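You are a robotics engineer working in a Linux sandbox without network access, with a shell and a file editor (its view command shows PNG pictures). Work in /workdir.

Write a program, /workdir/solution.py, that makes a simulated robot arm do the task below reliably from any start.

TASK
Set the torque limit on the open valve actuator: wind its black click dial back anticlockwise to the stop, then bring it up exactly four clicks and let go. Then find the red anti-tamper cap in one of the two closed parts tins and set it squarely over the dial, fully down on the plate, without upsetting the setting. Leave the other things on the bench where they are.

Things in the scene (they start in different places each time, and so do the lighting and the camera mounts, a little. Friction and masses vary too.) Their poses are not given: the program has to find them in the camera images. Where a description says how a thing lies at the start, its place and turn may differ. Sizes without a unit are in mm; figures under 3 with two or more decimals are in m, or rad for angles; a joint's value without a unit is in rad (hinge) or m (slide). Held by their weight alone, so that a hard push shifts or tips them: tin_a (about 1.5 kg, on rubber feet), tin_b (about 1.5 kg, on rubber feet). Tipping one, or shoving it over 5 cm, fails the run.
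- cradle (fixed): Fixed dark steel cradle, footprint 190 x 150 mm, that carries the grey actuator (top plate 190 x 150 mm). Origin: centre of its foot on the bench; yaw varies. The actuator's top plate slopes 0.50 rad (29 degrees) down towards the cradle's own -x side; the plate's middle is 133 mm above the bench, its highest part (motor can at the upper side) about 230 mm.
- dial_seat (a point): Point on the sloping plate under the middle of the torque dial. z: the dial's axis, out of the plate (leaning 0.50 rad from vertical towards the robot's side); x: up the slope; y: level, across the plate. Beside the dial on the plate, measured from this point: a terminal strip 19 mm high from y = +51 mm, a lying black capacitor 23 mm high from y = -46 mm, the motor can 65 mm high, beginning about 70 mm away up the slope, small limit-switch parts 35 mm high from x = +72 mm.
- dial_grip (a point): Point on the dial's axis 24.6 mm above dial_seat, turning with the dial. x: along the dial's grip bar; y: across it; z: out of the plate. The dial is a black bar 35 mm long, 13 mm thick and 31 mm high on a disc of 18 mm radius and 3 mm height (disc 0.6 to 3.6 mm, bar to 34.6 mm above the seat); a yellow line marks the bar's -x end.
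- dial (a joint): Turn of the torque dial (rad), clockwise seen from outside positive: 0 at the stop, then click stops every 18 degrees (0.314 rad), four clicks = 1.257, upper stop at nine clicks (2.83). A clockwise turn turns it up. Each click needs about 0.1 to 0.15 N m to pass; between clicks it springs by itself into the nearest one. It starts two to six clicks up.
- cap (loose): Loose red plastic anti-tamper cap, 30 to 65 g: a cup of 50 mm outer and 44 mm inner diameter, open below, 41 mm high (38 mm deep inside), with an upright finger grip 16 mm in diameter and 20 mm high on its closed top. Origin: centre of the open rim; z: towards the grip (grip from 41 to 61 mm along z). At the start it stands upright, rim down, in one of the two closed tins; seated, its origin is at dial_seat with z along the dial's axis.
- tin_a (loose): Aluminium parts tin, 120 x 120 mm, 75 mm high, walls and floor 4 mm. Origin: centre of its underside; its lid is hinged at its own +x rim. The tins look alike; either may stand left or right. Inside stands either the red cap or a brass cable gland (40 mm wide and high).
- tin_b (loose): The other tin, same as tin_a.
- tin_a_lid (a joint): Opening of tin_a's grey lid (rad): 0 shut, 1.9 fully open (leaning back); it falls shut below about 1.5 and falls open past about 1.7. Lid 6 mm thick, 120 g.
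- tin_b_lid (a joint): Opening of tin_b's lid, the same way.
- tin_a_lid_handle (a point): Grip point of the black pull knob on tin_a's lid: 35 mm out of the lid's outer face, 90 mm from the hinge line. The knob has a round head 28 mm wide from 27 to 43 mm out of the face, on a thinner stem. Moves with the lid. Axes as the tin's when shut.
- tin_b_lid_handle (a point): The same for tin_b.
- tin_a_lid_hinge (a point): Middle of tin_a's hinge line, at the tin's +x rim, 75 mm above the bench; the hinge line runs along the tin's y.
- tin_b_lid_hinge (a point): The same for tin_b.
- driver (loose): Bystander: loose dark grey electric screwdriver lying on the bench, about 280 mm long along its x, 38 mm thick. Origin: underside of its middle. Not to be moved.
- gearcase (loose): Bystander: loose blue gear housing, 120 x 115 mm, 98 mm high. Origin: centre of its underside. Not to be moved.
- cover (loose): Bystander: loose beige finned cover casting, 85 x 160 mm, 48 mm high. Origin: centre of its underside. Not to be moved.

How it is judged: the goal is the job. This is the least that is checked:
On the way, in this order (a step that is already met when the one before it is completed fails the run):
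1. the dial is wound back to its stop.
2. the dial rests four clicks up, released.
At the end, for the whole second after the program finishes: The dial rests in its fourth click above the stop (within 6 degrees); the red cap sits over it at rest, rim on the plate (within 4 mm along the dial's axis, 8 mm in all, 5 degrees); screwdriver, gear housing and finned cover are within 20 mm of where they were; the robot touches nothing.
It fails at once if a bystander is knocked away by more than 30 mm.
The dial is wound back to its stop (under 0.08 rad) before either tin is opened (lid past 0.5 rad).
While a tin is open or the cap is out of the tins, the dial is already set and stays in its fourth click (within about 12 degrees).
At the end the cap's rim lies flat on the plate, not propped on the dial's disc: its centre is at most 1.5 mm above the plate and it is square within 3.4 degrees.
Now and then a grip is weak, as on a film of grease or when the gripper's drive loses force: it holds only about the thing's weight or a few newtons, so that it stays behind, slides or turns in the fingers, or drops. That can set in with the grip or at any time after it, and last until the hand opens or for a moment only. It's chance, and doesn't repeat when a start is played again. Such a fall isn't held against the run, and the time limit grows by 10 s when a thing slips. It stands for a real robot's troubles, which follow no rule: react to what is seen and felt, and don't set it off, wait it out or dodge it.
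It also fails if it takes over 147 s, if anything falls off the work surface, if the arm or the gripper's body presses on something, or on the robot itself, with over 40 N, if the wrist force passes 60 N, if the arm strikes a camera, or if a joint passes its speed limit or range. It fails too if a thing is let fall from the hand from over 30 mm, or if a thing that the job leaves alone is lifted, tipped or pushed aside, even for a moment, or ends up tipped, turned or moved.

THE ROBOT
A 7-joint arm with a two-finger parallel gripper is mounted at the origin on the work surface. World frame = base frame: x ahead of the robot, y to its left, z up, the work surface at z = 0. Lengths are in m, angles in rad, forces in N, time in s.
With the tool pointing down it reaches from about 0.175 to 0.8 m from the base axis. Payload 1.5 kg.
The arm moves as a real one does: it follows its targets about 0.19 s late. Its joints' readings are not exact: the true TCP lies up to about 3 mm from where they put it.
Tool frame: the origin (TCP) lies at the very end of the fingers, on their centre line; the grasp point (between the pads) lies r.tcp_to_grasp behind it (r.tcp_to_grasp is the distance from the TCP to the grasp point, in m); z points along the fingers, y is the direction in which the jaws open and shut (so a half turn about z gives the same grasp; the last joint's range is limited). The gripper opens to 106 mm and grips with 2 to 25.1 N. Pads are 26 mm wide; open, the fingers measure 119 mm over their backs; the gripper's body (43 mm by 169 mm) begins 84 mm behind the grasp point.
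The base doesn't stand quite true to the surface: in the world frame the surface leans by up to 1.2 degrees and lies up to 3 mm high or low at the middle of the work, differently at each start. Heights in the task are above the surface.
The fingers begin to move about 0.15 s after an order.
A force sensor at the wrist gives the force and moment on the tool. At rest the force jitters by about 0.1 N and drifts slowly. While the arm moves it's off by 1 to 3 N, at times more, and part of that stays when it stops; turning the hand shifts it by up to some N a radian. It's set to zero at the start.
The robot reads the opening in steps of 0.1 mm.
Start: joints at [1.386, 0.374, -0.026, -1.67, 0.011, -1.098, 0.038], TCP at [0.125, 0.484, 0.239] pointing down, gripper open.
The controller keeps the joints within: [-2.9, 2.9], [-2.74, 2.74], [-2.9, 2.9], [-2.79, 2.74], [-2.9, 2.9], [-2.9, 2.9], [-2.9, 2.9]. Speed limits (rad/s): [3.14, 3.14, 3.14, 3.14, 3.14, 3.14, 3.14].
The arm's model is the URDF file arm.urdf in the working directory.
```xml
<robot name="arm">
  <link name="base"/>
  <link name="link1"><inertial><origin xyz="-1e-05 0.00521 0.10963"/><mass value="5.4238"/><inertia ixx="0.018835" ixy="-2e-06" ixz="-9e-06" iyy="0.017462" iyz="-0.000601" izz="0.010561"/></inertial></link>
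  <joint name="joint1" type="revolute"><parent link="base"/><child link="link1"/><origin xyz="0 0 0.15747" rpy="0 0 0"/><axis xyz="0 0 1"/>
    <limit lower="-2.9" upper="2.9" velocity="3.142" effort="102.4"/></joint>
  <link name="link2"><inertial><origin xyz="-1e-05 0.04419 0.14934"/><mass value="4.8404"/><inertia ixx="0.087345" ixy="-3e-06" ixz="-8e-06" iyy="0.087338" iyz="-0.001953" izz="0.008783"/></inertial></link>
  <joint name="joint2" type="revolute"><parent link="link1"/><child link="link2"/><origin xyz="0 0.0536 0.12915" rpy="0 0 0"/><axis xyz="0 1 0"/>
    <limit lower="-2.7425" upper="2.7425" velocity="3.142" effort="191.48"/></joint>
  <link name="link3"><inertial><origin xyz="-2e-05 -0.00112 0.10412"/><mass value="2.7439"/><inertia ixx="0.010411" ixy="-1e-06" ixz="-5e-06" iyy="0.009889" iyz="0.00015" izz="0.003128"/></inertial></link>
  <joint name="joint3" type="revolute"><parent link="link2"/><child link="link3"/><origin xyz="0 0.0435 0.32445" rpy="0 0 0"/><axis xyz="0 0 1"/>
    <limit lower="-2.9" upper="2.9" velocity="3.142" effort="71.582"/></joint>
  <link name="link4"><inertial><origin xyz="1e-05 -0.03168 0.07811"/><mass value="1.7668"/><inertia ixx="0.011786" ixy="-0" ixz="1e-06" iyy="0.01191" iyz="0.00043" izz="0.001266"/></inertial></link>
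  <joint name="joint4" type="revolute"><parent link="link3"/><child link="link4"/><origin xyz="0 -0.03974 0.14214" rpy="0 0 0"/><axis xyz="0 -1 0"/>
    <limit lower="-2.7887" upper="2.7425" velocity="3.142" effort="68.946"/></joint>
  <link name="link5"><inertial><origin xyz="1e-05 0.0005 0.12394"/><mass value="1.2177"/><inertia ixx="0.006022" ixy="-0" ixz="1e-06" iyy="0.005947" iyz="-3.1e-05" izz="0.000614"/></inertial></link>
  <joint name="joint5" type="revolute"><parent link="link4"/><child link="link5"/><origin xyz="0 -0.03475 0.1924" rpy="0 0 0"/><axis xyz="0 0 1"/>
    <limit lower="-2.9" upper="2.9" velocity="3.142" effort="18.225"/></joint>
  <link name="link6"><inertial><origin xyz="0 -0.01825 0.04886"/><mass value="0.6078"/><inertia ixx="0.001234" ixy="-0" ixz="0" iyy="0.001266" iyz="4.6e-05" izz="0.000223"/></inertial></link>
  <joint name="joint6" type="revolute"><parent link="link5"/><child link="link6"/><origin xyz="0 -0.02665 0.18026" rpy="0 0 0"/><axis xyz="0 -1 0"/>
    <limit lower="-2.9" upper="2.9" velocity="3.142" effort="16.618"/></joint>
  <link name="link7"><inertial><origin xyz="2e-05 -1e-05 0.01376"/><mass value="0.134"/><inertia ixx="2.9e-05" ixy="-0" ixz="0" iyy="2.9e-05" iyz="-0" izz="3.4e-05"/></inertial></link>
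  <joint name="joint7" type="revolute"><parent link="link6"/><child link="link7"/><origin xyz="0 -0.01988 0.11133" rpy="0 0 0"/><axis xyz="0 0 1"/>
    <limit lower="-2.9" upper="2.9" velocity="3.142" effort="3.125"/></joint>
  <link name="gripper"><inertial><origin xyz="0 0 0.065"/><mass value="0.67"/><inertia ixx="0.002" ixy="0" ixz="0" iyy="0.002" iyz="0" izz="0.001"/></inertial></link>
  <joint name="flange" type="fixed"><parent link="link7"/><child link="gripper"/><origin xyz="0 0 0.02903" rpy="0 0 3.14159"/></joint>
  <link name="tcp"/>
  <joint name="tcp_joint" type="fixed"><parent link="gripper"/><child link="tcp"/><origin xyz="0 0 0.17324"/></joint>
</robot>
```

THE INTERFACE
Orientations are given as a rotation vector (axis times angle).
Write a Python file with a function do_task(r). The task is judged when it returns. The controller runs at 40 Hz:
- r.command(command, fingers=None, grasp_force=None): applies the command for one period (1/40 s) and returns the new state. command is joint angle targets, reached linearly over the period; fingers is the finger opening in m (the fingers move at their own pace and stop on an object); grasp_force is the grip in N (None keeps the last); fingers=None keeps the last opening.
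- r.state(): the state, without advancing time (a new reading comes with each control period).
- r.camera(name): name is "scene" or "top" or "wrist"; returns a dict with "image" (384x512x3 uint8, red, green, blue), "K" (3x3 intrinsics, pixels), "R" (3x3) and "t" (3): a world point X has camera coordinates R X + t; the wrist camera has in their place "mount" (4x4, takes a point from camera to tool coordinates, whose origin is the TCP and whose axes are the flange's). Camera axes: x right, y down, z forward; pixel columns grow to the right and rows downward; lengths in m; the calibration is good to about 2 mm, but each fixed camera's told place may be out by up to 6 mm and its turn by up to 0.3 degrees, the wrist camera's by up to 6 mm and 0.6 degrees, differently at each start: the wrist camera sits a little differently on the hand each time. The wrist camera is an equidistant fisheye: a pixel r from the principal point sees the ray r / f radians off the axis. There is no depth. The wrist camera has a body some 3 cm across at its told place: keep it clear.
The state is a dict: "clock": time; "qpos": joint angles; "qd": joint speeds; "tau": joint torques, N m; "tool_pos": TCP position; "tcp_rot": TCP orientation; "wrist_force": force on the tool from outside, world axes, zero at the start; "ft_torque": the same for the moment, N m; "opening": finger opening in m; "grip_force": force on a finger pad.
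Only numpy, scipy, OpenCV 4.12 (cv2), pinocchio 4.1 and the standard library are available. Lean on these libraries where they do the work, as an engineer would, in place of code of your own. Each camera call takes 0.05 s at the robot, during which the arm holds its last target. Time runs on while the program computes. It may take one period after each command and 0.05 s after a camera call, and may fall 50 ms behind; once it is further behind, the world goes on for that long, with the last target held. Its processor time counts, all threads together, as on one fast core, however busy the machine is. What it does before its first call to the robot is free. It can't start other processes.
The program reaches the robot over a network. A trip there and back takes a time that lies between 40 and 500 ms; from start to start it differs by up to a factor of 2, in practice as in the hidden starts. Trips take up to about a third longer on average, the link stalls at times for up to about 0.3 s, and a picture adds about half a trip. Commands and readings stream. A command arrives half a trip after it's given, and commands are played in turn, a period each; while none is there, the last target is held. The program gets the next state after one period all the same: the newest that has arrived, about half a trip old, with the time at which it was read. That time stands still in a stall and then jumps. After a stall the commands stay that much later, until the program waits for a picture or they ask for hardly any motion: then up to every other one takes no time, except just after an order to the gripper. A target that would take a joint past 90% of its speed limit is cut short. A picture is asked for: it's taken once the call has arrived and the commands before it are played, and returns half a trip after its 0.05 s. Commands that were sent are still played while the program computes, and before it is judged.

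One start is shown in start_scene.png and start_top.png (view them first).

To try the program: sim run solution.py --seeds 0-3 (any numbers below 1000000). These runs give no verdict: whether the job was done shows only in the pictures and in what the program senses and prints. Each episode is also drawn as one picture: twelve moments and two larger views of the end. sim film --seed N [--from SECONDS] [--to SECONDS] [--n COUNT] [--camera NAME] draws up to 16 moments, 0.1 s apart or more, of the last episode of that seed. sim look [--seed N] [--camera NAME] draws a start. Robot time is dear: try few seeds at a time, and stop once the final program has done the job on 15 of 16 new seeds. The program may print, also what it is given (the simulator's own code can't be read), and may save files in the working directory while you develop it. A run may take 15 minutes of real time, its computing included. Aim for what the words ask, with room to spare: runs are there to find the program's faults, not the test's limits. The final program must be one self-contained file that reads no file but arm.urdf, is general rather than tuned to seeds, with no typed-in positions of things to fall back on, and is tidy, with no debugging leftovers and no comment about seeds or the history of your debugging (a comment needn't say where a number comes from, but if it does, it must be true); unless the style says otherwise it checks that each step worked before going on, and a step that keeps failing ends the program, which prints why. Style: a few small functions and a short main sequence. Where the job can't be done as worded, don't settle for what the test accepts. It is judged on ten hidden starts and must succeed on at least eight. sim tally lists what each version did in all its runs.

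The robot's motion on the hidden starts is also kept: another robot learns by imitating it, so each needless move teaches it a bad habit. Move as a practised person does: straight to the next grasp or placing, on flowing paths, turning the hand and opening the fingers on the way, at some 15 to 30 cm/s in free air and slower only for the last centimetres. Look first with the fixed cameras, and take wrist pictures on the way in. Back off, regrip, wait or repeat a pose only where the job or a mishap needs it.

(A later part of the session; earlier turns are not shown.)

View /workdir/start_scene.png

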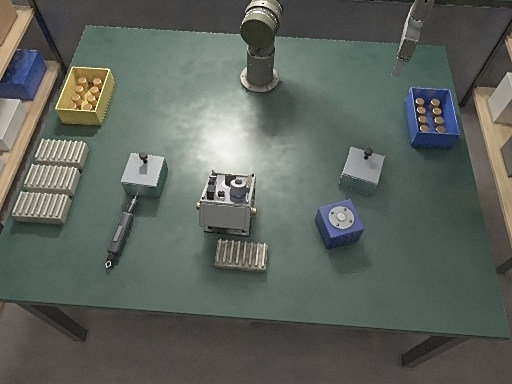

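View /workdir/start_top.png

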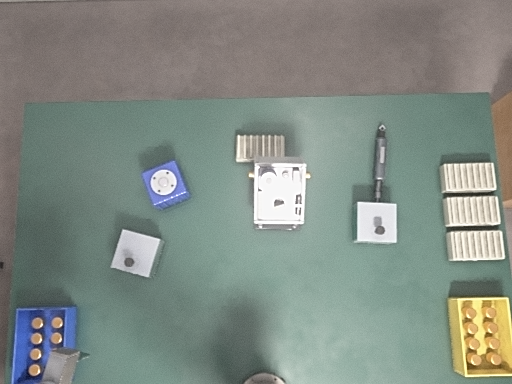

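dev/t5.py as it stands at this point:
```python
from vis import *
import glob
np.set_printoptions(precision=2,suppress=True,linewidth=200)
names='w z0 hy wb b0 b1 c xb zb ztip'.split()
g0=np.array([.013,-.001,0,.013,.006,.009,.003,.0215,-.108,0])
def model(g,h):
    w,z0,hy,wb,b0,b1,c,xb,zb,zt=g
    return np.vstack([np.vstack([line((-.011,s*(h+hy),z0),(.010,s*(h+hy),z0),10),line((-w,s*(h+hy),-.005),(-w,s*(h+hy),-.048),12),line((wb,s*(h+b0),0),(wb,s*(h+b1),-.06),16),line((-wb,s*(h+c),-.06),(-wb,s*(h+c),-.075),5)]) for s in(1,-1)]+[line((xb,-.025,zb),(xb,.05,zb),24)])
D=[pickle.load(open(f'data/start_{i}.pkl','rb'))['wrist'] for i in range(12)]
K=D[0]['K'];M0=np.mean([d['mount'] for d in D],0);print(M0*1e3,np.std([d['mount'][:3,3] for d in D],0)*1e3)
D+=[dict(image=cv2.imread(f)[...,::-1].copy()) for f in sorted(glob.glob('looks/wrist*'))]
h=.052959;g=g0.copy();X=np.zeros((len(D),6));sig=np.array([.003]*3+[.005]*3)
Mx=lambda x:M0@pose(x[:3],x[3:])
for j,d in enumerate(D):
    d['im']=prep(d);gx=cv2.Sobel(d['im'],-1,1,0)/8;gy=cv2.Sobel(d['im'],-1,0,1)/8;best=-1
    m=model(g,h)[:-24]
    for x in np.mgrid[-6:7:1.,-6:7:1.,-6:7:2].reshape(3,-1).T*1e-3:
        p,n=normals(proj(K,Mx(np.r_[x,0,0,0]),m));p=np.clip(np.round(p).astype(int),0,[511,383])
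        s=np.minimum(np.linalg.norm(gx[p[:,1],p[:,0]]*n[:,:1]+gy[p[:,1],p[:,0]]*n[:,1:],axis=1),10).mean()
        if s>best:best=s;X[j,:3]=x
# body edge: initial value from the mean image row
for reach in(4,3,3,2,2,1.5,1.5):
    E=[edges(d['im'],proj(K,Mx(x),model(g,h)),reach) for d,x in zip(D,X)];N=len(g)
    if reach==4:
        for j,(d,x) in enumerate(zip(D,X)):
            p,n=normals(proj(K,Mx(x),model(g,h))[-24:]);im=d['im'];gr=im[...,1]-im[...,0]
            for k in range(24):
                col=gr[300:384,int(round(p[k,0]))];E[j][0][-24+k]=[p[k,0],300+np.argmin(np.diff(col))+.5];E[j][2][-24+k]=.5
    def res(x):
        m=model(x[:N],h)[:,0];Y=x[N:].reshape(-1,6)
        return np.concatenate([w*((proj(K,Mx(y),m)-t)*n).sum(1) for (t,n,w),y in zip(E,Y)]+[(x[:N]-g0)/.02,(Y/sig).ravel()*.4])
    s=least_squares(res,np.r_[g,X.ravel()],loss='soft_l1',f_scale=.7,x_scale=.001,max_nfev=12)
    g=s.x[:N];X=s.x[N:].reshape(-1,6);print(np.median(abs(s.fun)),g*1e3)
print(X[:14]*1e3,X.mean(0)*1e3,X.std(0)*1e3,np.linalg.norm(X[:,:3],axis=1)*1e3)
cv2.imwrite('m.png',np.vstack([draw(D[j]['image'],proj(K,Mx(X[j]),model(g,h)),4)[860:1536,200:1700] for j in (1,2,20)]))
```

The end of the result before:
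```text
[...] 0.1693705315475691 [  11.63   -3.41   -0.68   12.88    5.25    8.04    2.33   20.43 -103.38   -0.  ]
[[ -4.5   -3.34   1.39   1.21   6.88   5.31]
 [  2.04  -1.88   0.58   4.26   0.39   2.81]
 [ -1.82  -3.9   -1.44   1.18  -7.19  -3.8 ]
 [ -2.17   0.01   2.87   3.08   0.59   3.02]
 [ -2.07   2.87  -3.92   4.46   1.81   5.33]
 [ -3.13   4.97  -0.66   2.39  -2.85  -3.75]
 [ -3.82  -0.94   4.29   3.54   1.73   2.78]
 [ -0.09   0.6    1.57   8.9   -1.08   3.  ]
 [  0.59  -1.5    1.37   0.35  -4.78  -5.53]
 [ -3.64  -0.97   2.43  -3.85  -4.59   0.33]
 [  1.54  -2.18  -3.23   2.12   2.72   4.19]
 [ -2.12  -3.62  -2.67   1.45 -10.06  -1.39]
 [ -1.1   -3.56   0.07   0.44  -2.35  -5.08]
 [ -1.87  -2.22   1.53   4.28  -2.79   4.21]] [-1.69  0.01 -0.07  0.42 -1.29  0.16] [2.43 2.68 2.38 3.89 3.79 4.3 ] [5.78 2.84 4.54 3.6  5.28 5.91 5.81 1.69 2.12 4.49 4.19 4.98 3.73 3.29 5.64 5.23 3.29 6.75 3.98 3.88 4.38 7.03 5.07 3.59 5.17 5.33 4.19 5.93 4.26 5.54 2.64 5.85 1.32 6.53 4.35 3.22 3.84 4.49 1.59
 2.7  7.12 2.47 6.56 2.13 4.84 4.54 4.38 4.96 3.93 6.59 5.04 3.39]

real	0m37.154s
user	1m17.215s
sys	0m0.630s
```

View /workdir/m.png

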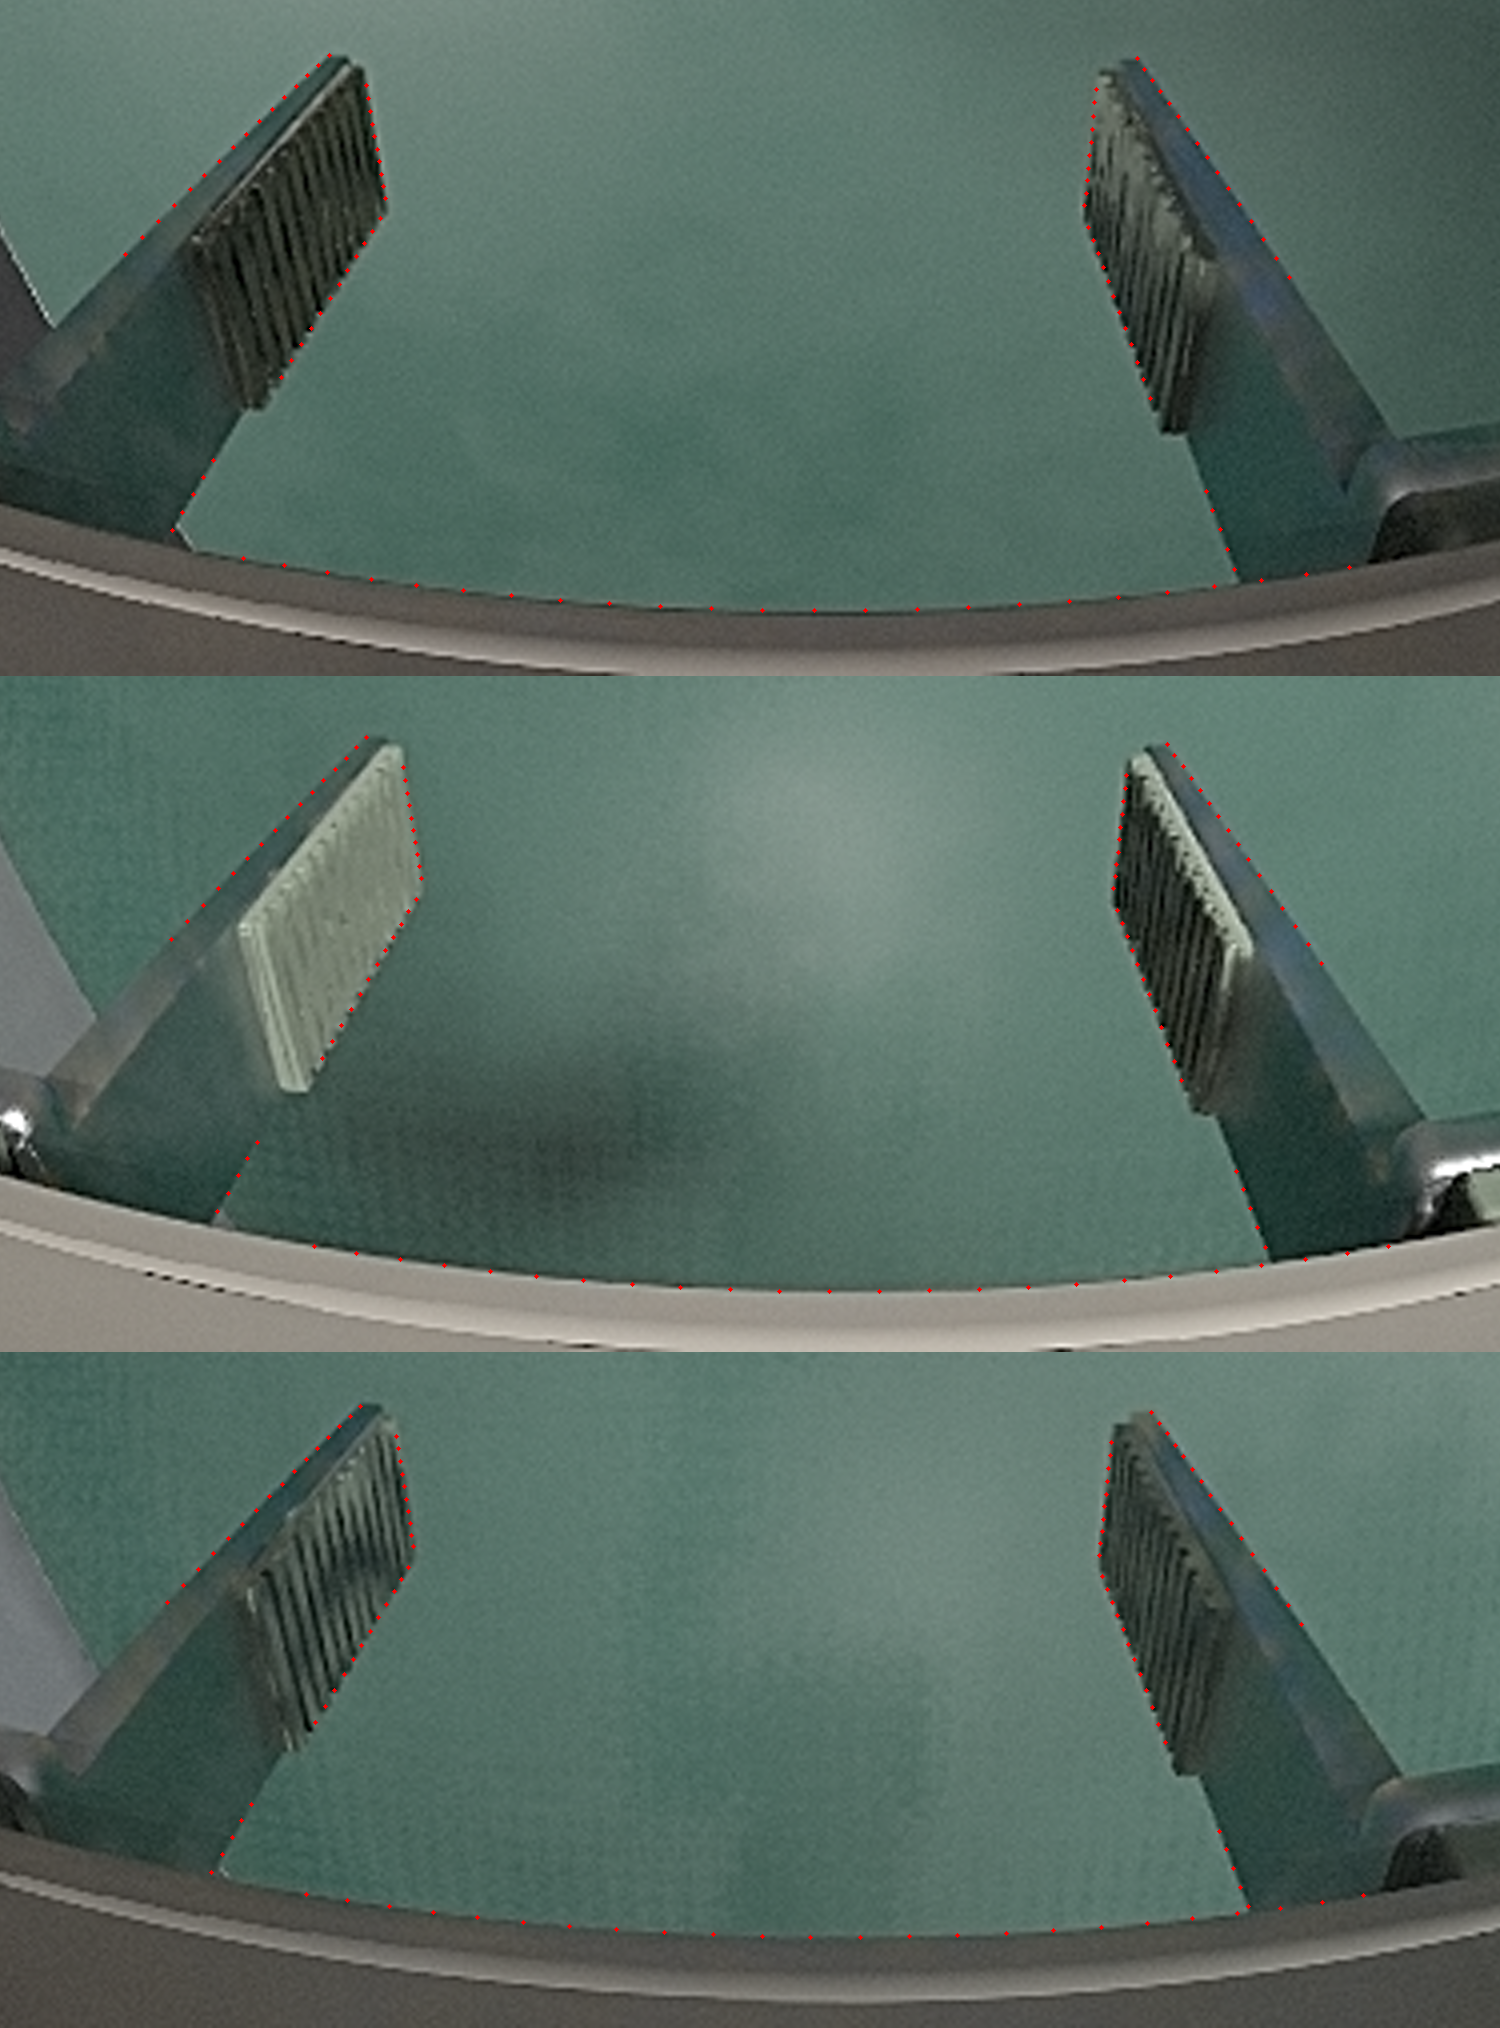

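```bash
cd /workdir; cat > dev/p1.py <<'E'
"""Set the actuator's torque dial to four clicks, then fetch the red cap and seat it over the dial.

Things are found by fitting their outlines to the edges in a picture: roughly in the top camera,
then closely in the wrist camera, whose mount is first measured against the gripper's own fingers.
Poses are 4x4 matrices; lengths are in m, angles in rad.
"""
import cv2
import numpy as np
import pinocchio as pin
from numpy.linalg import inv, norm
from scipy.optimize import least_squares

cv2.setNumThreads(1)


class Failure(Exception):
    """A step could not be done."""


# ---------------------------------------------------------------- geometry

def pose(xyz=(0, 0, 0), rot=(0, 0, 0)):
    T = np.eye(4)
    T[:3, :3], T[:3, 3] = pin.exp3(np.array(rot, float)), xyz
    return T


def up(z):
    return pose((0, 0, z))


def yaw(angle):
    return pose(rot=(0, 0, angle))


def pitch(angle):
    return pose(rot=(0, angle, 0))


def apply(T, points):
    return np.asarray(points) @ T[:3, :3].T + T[:3, 3]


# An outline is an array of edge samples, each a point and a second point just along the edge.
def line(a, b, n):
    step = np.subtract(b, a)
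    return a + ((np.arange(n)[:, None] + 0.5) / n + [0, 1e-3])[..., None] * step


def circle(x, y, z, radius, n):
    a = 2 * np.pi * np.arange(n)[:, None] / n + [0, 1e-3]
    return np.stack([x + radius * np.cos(a), y + radius * np.sin(a), z + 0 * a], -1)


def rectangle(x0, x1, y0, y1, z, n):
    corners = [(x0, y0, z), (x1, y0, z), (x1, y1, z), (x0, y1, z)]
    return np.vstack([line(corners[i - 1], corners[i], n) for i in range(4)])


SEAT = up(0.133) @ pitch(-0.5) @ pose((-0.03, 0, 0))          # dial seat in the cradle's frame
PLATE = apply(SEAT, np.vstack([
    rectangle(-0.065, 0.125, -0.075, 0.075, 0.0055, 14),      # rim
    circle(0, 0, 0, 0.0285, 24),                              # pale ring round the dial
    circle(0, 0, 0.0036, 0.0177, 16),                         # dial disc
    circle(0.088, 0.034, 0.0636, 0.0106, 12),                 # motor hub
    rectangle(0.072, 0.112, -0.057, -0.0355, 0.0317, 3)]))    # limit switch
SCREWS = apply(SEAT, np.vstack([circle(0.0121 * k, 0.0583, 0.0182, 0.0032, 6)
                                for k in range(-3, 4)]))
ACTUATOR = np.vstack([PLATE, SCREWS])

HINGE = pose((0.06, 0, 0.075))                                # in the tin's frame
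KNOB = pose((-0.09, 0, 0.041))                                # in the hinge's frame
LID_EDGE = rectangle(-0.06, 0.06, -0.06, 0.06, 0.081, 12)
KNOB_EDGE = circle(-0.03, 0, 0.124, 0.014, 24)
LID = np.vstack([LID_EDGE, KNOB_EDGE])


def finger_outline(opening):
    h = opening / 2
    edges = [line((-0.011, h - 0.0007, -0.0034), (0.010, h - 0.0007, -0.0034), 12),
             line((-0.0116, h - 0.0007, -0.005), (-0.0116, h - 0.0007, -0.048), 12),
             line((0.0129, h + 0.00525, 0), (0.0129, h + 0.008, -0.06), 16),
             line((-0.0129, h + 0.0023, -0.06), (-0.0129, h + 0.0023, -0.075), 5)]
    return np.vstack(edges + [edge * [1, -1, 1] for edge in edges])


# ---------------------------------------------------------------- vision

class View:
    """A picture and the pose of the camera that took it."""

    def __init__(self, shot, camera):
        self.camera, self.fisheye = camera, "mount" in shot
        self.focal, self.centre = np.diag(shot["K"])[:2], shot["K"][:2, 2]
        self.image = cv2.GaussianBlur(shot["image"].astype(np.float32), (0, 0), 0.7)
        gx, gy = (cv2.Sobel(self.image, -1, *d, scale=1 / 8) for d in ((1, 0), (0, 1)))
        xx, xy, yy = (cv2.transform(g, np.ones((1, 3))) for g in (gx * gx, gx * gy, gy * gy))
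        slope = [np.sqrt(abs(c * c * xx + 2 * c * s * xy + s * s * yy))
                 for c, s in np.float32([(np.cos(a), np.sin(a)) for a in np.arange(8) * np.pi / 8])]
        # How clearly an edge with each of eight normal directions shows at each pixel, 0 to 1.
        self.edges = np.array([cv2.GaussianBlur(np.clip((slope[k] - slope[k - 4]) / 10, 0, 1),
                                                (0, 0), 0.8) for k in range(8)])

    def project(self, points):
        p = apply(inv(self.camera), points)
        side = norm(p[..., :2], axis=-1, keepdims=True) + 1e-12
        scale = np.arctan2(side, p[..., 2:]) / side if self.fisheye else 1 / p[..., 2:]
        return p[..., :2] * scale * self.focal + self.centre

    def point_at(self, pixel, height):
        """The point at this height that the pixel sees."""
        u = (pixel - self.centre) / self.focal
        ray = [*u * np.sinc(norm(u) / np.pi), np.cos(norm(u))] if self.fisheye else [*u, 1]
        ray, eye = self.camera[:3, :3] @ ray, self.camera[:3, 3]
        return eye + ray * (height - eye[2]) / ray[2]

    def colours(self, pixels):
        return cv2.remap(self.image, np.float32(pixels), None, cv2.INTER_CUBIC,
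                         borderMode=cv2.BORDER_REPLICATE)

    def trace(self, outline, T):
        """Pixels and image normals of an outline at pose T."""
        p = self.project(apply(T, outline))
        along = p[:, 1] - p[:, 0]
        return p[:, 0], along[:, ::-1] * [1, -1] / norm(along, axis=1, keepdims=True)

    def scores(self, outline, T, reach=0):
        """Share of the outline that lies on edges, for each shift of up to reach pixels."""
        pixels, normals = self.trace(outline, T)
        bins = np.rint(np.arctan2(normals[:, 1], normals[:, 0]) * 8 / np.pi).astype(int) % 8
        total = np.zeros((2 * reach + 1,) * 2, np.float32)
        for (u, v), k in zip(np.rint(pixels).astype(int) - reach, bins):
            patch = self.edges[k, max(v, 0):max(v + len(total), 0), max(u, 0):max(u + len(total), 0)]
            total[max(-v, 0):, max(-u, 0):][:patch.shape[0], :patch.shape[1]] += patch
        return total / len(pixels)

    def match(self, outline, T):
        return self.scores(outline, T).item()

    def search(self, outline, guesses, reach, count=1):
        """The best poses among the guesses, each slid level by up to reach pixels."""
        maps = np.array([self.scores(outline, T, reach) for T in guesses])
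        best, found = maps.max(0), []
        for _ in range(count):
            u, v = cv2.minMaxLoc(best)[3]
            cv2.circle(best, (u, v), 20, 0, -1)
            T = guesses[maps[:, v, u].argmax()]
            middle = apply(T, outline.mean((0, 1)))
            moved = self.point_at(self.project(middle) + (u - reach, v - reach), middle[2])
            found.append(pose(moved - middle) @ T)
        return found

    def fit(self, outline, start, spread, reaches=(4, 3, 2, 1.5)):
        """Pull an outline onto the nearest edges. spread: doubt in start's x, y, z and turns."""
        def at(x):
            return start @ pose(*(x * spread).reshape(2, 3))

        def misfit(x):
            off = ((self.project(apply(at(x), outline[:, 0])) - targets) * normals).sum(1)
            return np.r_[weights * np.arcsinh(off * 4 / reach), x]

        x = np.zeros(6)
        for reach in reaches:
            pixels, normals = self.trace(outline, at(x))
            steps = np.arange(-reach - 0.5, reach + 0.6, 0.25)
            profile = self.colours(pixels[:, None] + steps[:, None] * normals[:, None])
            slope, steps = norm(profile[:, 4:] - profile[:, :-4], axis=2), steps[2:-2]
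            peak = (slope * np.exp(-0.5 * (steps / reach) ** 2)).argmax(1)
            weights = np.clip(slope.max(1) / 15, 0, 1) * (abs(steps[peak]) < reach)
            targets = pixels + steps[peak, None] * normals
            x = least_squares(misfit, x, method="lm", ftol=1e-3).x
        return at(x)


def fixed_view(r, name):
    shot = r.camera(name)
    world_to_camera = np.eye(4)
    world_to_camera[:3, :3], world_to_camera[:3, 3] = shot["R"], shot["t"]
    return View(shot, inv(world_to_camera))


def survey(view):
    """Rough poses of the cradle and the two tins."""
    middle, flat = pose(view.point_at(view.centre, 0)), (0.02, 0.02, 1e-4, 1e-4, 1e-4, 0.1)

    def candidates(outline, angles, count):
        found = view.search(outline, [middle @ yaw(a) for a in angles], 190, count)
        return [view.fit(outline, T, flat, (2, 1.5)) for T in found]

    def knob_contrast(T):
        lid, knob = (np.median(view.colours(view.project(apply(T, points))), (0, 1)) for points in
                     (rectangle(-0.045, 0.045, -0.045, 0.045, 0.081, 6), circle(-0.03, 0, 0.124, 0.007, 8)))
        return max(0, (lid.min() - knob.max()) / lid.max())

    def tin_likeness(T):
        return view.match(LID_EDGE, T) * view.match(KNOB_EDGE, T) * knob_contrast(T)

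    cradle = max(candidates(PLATE, np.arange(-0.8, 0.81, 0.05), 3), key=lambda T: view.match(PLATE, T))
    squares = [T for T in candidates(LID_EDGE, np.arange(0, 1.57, 0.07), 10)
               if norm(T[:2, 3] - cradle[:2, 3]) > 0.12]
    tins = [max((T @ yaw(k * np.pi / 2) for k in range(4)), key=tin_likeness) for T in squares]
    tins = sorted(tins, key=tin_likeness, reverse=True)
    DEBUG(view.match(PLATE, cradle), [tin_likeness(T) for T in tins[:4]])
    return cradle, tins[:2]


def measure_mount(shot, hand, opening):
    """The wrist camera's true pose on the hand, from where it sees the fingers."""
    view = View(shot, hand @ shot["mount"])
    fingers = apply(inv(shot["mount"]), finger_outline(opening))
    guesses = [view.camera @ pose(np.array(d) - 0.006) for d in 0.003 * np.array(list(np.ndindex(5, 5, 5)))]
    seen = view.fit(fingers, view.search(fingers, guesses, 3)[0], (0.004,) * 3 + (0.005,) * 3, (3, 2, 1.5))
    DEBUG(view.match(fingers, seen))
    return shot["mount"] @ inv(seen) @ view.camera
E
cat > dev/t6.py <<'E'
exec(open('dev/p1.py').read())
import pickle,glob,time
np.set_printoptions(precision=3,suppress=True,linewidth=200)
def DEBUG(*a): print(*[np.round(x,2) for x in a],end=' ')
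D=[pickle.load(open(f'data/start_{i}.pkl','rb')) for i in range(12)]
for s in range(100,140):
    D.append({c:{**D[2][c],'image':cv2.imread(f'looks/{c}_{s}.png')[...,::-1].copy()} for c in('top','wrist')})
O=[];P=[]
for d in D:
    class R: camera=lambda n:d[n]
    t=time.time();v=fixed_view(R,'top');c,tins=survey(v);t1=time.time()
    M=measure_mount(d['wrist'],pose(rot=(np.pi,0,0)),.1059);e=inv(d['wrist']['mount'])@M
    f=lambda T:np.r_[T[:2,3],np.arctan2(T[1,0],T[0,0])]
    print(f(c),f(tins[0]),f(tins[1]),(e[:3,3]*1e3).round(1),round(t1-t,2),round(time.time()-t1,2));P.append([c]+tins)
    o=cv2.resize(d['top']['image'][...,::-1],None,fx=2,fy=2)
    for m,T in((PLATE,c),(LID,tins[0]),(LID,tins[1])):
        for p in v.trace(m,T)[0]: cv2.circle(o,tuple(np.rint(p*2+.5).astype(int).tolist()),1,(0,0,255),-1)
    O.append(cv2.resize(o[200:650,160:880],None,fx=.5,fy=.5,interpolation=cv2.INTER_AREA))
pickle.dump(P,open('data/poses.pkl','wb'))
O+=[O[0]*0]*2
cv2.imwrite('m.png',np.vstack([np.hstack(O[6*k:6*k+6]) for k in range(9)]))
E
python3 dev/t6.py
```

View /workdir/m.png

```text
0.82 [0.42 0.31 0.04 0.  ] 0.78 [ 0.643 -0.094 -0.394] [ 0.433 -0.266  0.008] [ 0.514  0.308 -0.514] [-4.6 -3.   1.3] 0.37 0.07
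0.74 [0.33 0.32 0.09 0.03] 0.88 [ 0.518 -0.014 -0.197] [ 0.403 -0.361  0.302] [0.49  0.259 0.209] [ 2.1 -1.9  0.8] 0.3 0.06
0.81 [0.47 0.42 0.07 0.02] 0.86 [0.601 0.002 0.084] [ 0.512 -0.249  0.608] [0.539 0.241 0.461] [-2.2 -3.5 -1.6] 0.28 0.06
0.79 [0.48 0.37 0.02 0.01] 0.82 [0.565 0.054 0.072] [ 0.41  -0.266 -0.06 ] [0.471 0.382 0.012] [-2.3  0.5  2.7] 0.28 0.07
0.73 [0.47 0.4  0.11 0.05] 0.83 [ 0.454 -0.056  0.316] [0.478 0.411 0.108] [ 0.433 -0.273  0.129] [-2.2  3.2 -4.1] 0.28 0.06
0.84 [0.32 0.28 0.03 0.01] 0.72 [ 0.479  0.075 -0.327] [ 0.506 -0.332  0.565] [ 0.595  0.269 -0.277] [-3.6  4.7 -0. ] 0.27 0.06
0.66 [0.45 0.31 0.05 0.  ] 0.87 [ 0.633 -0.128 -0.096] [0.464 0.276 0.154] [ 0.37  -0.258  0.537] [-3.7 -0.8  4.2] 0.27 0.06
0.81 [0.42 0.38 0.04 0.02] 0.82 [ 0.586 -0.03   0.218] [ 0.444 -0.316 -0.053] [0.413 0.439 0.482] [-0.3  0.1  1.9] 0.29 0.06
0.77 [0.37 0.32 0.01 0.01] 0.87 [0.512 0.002 0.232] [0.384 0.415 0.355] [ 0.43  -0.26  -0.226] [ 0.7 -1.5  1.5] 0.27 0.06
0.82 [0.33 0.29 0.05 0.03] 0.61 [ 0.513 -0.152  0.026] [ 0.417 -0.327 -0.312] [0.433 0.257 0.027] [-5.5 -1.7  4.4] 0.25 0.06
0.85 [0.33 0.24 0.02 0.01] 0.85 [0.538 0.12  0.096] [ 0.531 -0.363  0.113] [0.412 0.366 0.319] [ 1.8 -2.3 -3. ] 0.23 0.06
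0.85 [0.44 0.31 0.05 0.03] 0.92 [ 0.597  0.048 -0.37 ] [ 0.519  0.275 -0.82 ] [ 0.374 -0.406  0.201] [-2.4 -3.5 -2.6] 0.25 0.06
0.73 [0.38 0.38 0.05 0.04] 0.75 [ 0.609  0.096 -0.04 ] [ 0.56  -0.196  0.858] [ 0.574  0.301 -0.283] [-1.3 -3.5  0.2] 0.27 0.06
0.86 [0.48 0.28 0.   0.  ] 0.87 [0.497 0.003 0.104] [0.437 0.282 0.449] [ 0.548 -0.412 -0.765] [-2.2 -2.7  1.8] 0.27 0.06
0.84 [0.43 0.29 0.01 0.01] 0.76 [ 0.611 -0.053  0.122] [0.481 0.199 0.071] [ 0.499 -0.292  0.208] [-0.6  3.5 -4. ] 0.27 0.06
0.86 [0.49 0.43 0.06 0.05] 0.86 [ 0.596 -0.008  0.329] [0.509 0.405 0.04 ] [ 0.427 -0.411  0.368] [-4.7 -1.5 -0.7] 0.27 0.06
0.85 [0.55 0.53 0.02 0.02] 0.86 [ 0.598  0.02  -0.295] [0.434 0.287 0.217] [ 0.476 -0.332 -0.124] [ 0.1 -3.2  1.4] 0.27 0.06
0.82 [0.36 0.35 0.01 0.  ] 0.79 [0.645 0.127 0.002] [ 0.496 -0.44   0.014] [0.479 0.288 0.408] [-7.   1.   1.4] 0.26 0.06
0.85 [0.43 0.16 0.   0.  ] 0.75 [0.494 0.014 0.031] [ 0.517 -0.293 -0.481] [0.502 0.312 0.095] [-2.7 -0.1  3.6] 0.27 0.06
0.73 [0.49 0.49 0.12 0.05] 0.85 [ 0.491 -0.05   0.207] [ 0.462  0.25  -0.423] [ 0.387 -0.377  0.265] [-3.7  0.7 -2. ] 0.27 0.06
0.84 [0.37 0.34 0.01 0.01] 0.86 [ 0.517 -0.056  0.099] [ 0.409 -0.261  0.266] [ 0.548  0.292 -0.523] [-0.8 -2.9 -3. ] 0.27 0.06
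0.8 [0.4  0.36 0.04 0.  ] 0.88 [0.618 0.068 0.082] [0.423 0.266 0.223] [ 0.527 -0.208  0.15 ] [-6.7  0.9  2.1] 0.27 0.06
0.8 [0.44 0.27 0.01 0.  ] 0.85 [ 0.498 -0.026 -0.087] [ 0.437  0.238 -0.715] [ 0.615 -0.234  0.736] [-1.4 -3.9  2.3] 0.26 0.06
0.85 [0.4  0.28 0.02 0.  ] 0.87 [ 0.504 -0.035  0.197] [ 0.531  0.237 -0.285] [ 0.422 -0.299 -0.352] [-2.6 -2.3  0.9] 0.25 0.06
0.81 [0.4  0.38 0.05 0.04] 0.82 [ 0.575  0.062 -0.2  ] [ 0.408  0.216 -0.124] [ 0.384 -0.33  -0.39 ] [-5.3  0.9  1.5] 0.26 0.06
0.73 [0.43 0.36 0.02 0.01] 0.85 [ 0.533  0.061 -0.131] [0.509 0.368 0.342] [ 0.53  -0.303 -0.26 ] [-1.5  5.4  1.7] 0.25 0.06
0.83 [0.39 0.38 0.05 0.01] 0.83 [ 0.516 -0.043  0.041] [0.486 0.251 0.085] [ 0.439 -0.439 -0.728] [-2.1 -1.3 -3.2] 0.28 0.06
0.82 [0.35 0.31 0.07 0.02] 0.84 [ 0.593 -0.09   0.293] [ 0.449 -0.298 -0.243] [ 0.488  0.256 -0.462] [-1.4  3.1 -3.8] 0.3 0.06
0.84 [0.26 0.11 0.07 0.01] 0.75 [ 0.534 -0.037  0.4  ] [ 0.422 -0.397  0.05 ] [0.401 0.374 0.035] [1.5 4.7 0.6] 0.28 0.06
0.8 [0.38 0.36 0.   0.  ] 0.81 [ 0.47   0.039 -0.265] [ 0.407 -0.424 -0.084] [0.407 0.418 0.789] [-1.1  3.8 -4.1] 0.3 0.06
0.84 [0.44 0.33 0.06 0.02] 0.63 [ 0.499 -0.128  0.222] [ 0.541 -0.382  0.721] [0.396 0.31  0.402] [ 0.1  2.2 -1.5] 0.28 0.06
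0.74 [0.37 0.28 0.07 0.02] 0.94 [ 0.531 -0.076  0.389] [0.543 0.29  0.314] [ 0.492 -0.317  0.324] [-2.6 -5.1  1.4] 0.25 0.06
0.75 [0.4  0.32 0.   0.  ] 0.87 [ 0.608 -0.04   0.153] [ 0.406  0.234 -0.378] [ 0.607 -0.252  0.32 ] [ 1.2  0.9 -0.6] 0.29 0.06
0.83 [0.36 0.31 0.06 0.02] 0.85 [ 0.604 -0.006 -0.102] [ 0.436  0.407 -0.054] [ 0.452 -0.424  0.014] [-5.1  3.2  3.1] 0.28 0.06
0.75 [0.34 0.3  0.01 0.01] 0.8 [ 0.516 -0.157 -0.084] [ 0.571 -0.394 -0.571] [0.526 0.188 0.219] [-3.  -0.3 -3.6] 0.27 0.06
0.81 [0.42 0.36 0.02 0.01] 0.84 [ 0.584 -0.098  0.331] [ 0.476 -0.368 -0.729] [ 0.582  0.255 -0.052] [-0.9 -1.2  2.1] 0.31 0.06
0.78 [0.43 0.11 0.1  0.  ] 0.76 [ 0.513 -0.186  0.33 ] [ 0.45   0.197 -0.142] [ 0.414 -0.355 -1.525] [-1.3 -3.2 -2.1] 0.29 0.06
0.82 [0.28 0.2  0.02 0.  ] 0.86 [ 0.528 -0.047 -0.05 ] [ 0.469  0.195 -0.247] [ 0.4   -0.412  0.23 ] [-4.4  0.9  1.2] 0.3 0.07
0.77 [0.4  0.39 0.01 0.  ] 0.8 [0.589 0.074 0.427] [ 0.47  -0.328 -0.588] [0.374 0.341 0.416] [ 0.4 -1.5 -0.1] 0.29 0.06
0.81 [0.38 0.34 0.03 0.  ] 0.85 [ 0.557 -0.083  0.152] [ 0.379 -0.289 -0.523] [0.507 0.209 0.199] [-0.8 -1.3 -1.7] 0.27 0.06
0.76 [0.44 0.37 0.08 0.02] 0.91 [ 0.606 -0.055 -0.053] [0.357 0.345 0.137] [ 0.554 -0.287  0.406] [-5.6  3.9  2. ] 0.28 0.06
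0.72 [0.49 0.39 0.05 0.05] 0.83 [ 0.58  -0.037  0.36 ] [0.571 0.224 0.027] [ 0.518 -0.436 -0.149] [-0.2 -0.9 -2.1] 0.3 0.06
0.85 [0.46 0.26 0.02 0.01] 0.6 [ 0.452 -0.094 -0.079] [ 0.4   -0.425 -0.074] [0.385 0.413 0.453] [-6.2 -2.7 -0.3] 0.27 0.06
0.86 [0.47 0.38 0.06 0.01] 0.87 [ 0.567  0.004 -0.265] [0.39  0.378 0.507] [ 0.43  -0.4   -0.013] [ 0.5  2.4 -0.3] 0.31 0.07
0.8 [0.41 0.37 0.02 0.02] 0.84 [ 0.492 -0.077  0.185] [ 0.494 -0.414  0.205] [0.405 0.232 0.035] [-4.2  0.9  2.2] 0.31 0.07
0.85 [0.38 0.37 0.01 0.  ] 0.81 [ 0.476 -0.109  0.095] [0.489 0.232 0.465] [ 0.403 -0.395 -0.152] [-1.7  2.6  3.4] 0.28 0.07
0.82 [0.37 0.19 0.07 0.06] 0.8 [0.639 0.023 0.337] [0.471 0.426 0.117] [ 0.49  -0.397  0.4  ] [ 2.1  3.6 -1.6] 0.3 0.06
0.85 [0.41 0.3  0.08 0.01] 0.59 [ 0.58  -0.048  0.406] [ 0.61  -0.26  -0.408] [0.331 0.309 0.311] [-0.   0.5 -4.9] 0.28 0.06
0.76 [0.34 0.33 0.1  0.04] 0.85 [ 0.547 -0.03   0.205] [ 0.45   0.373 -0.193] [ 0.617 -0.214  0.41 ] [ 2.7  2.9 -2. ] 0.3 0.06
0.78 [0.35 0.34 0.01 0.  ] 0.86 [ 0.575 -0.016  0.3  ] [ 0.411 -0.364  0.375] [ 0.368  0.336 -0.086] [-3.5  5.2  1.8] 0.3 0.07
0.79 [0.41 0.4  0.01 0.01] 0.81 [0.54  0.056 0.064] [ 0.433 -0.255  0.065] [ 0.455  0.308 -0.335] [4.2 2.4 1.3] 0.35 0.06
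0.8 [0.35 0.35 0.01 0.  ] 0.85 [ 0.53   0.046 -0.11 ] [ 0.547  0.366 -0.11 ] [ 0.481 -0.259  0.261] [ 1.3 -3.7  3.2] 0.29 0.06
```

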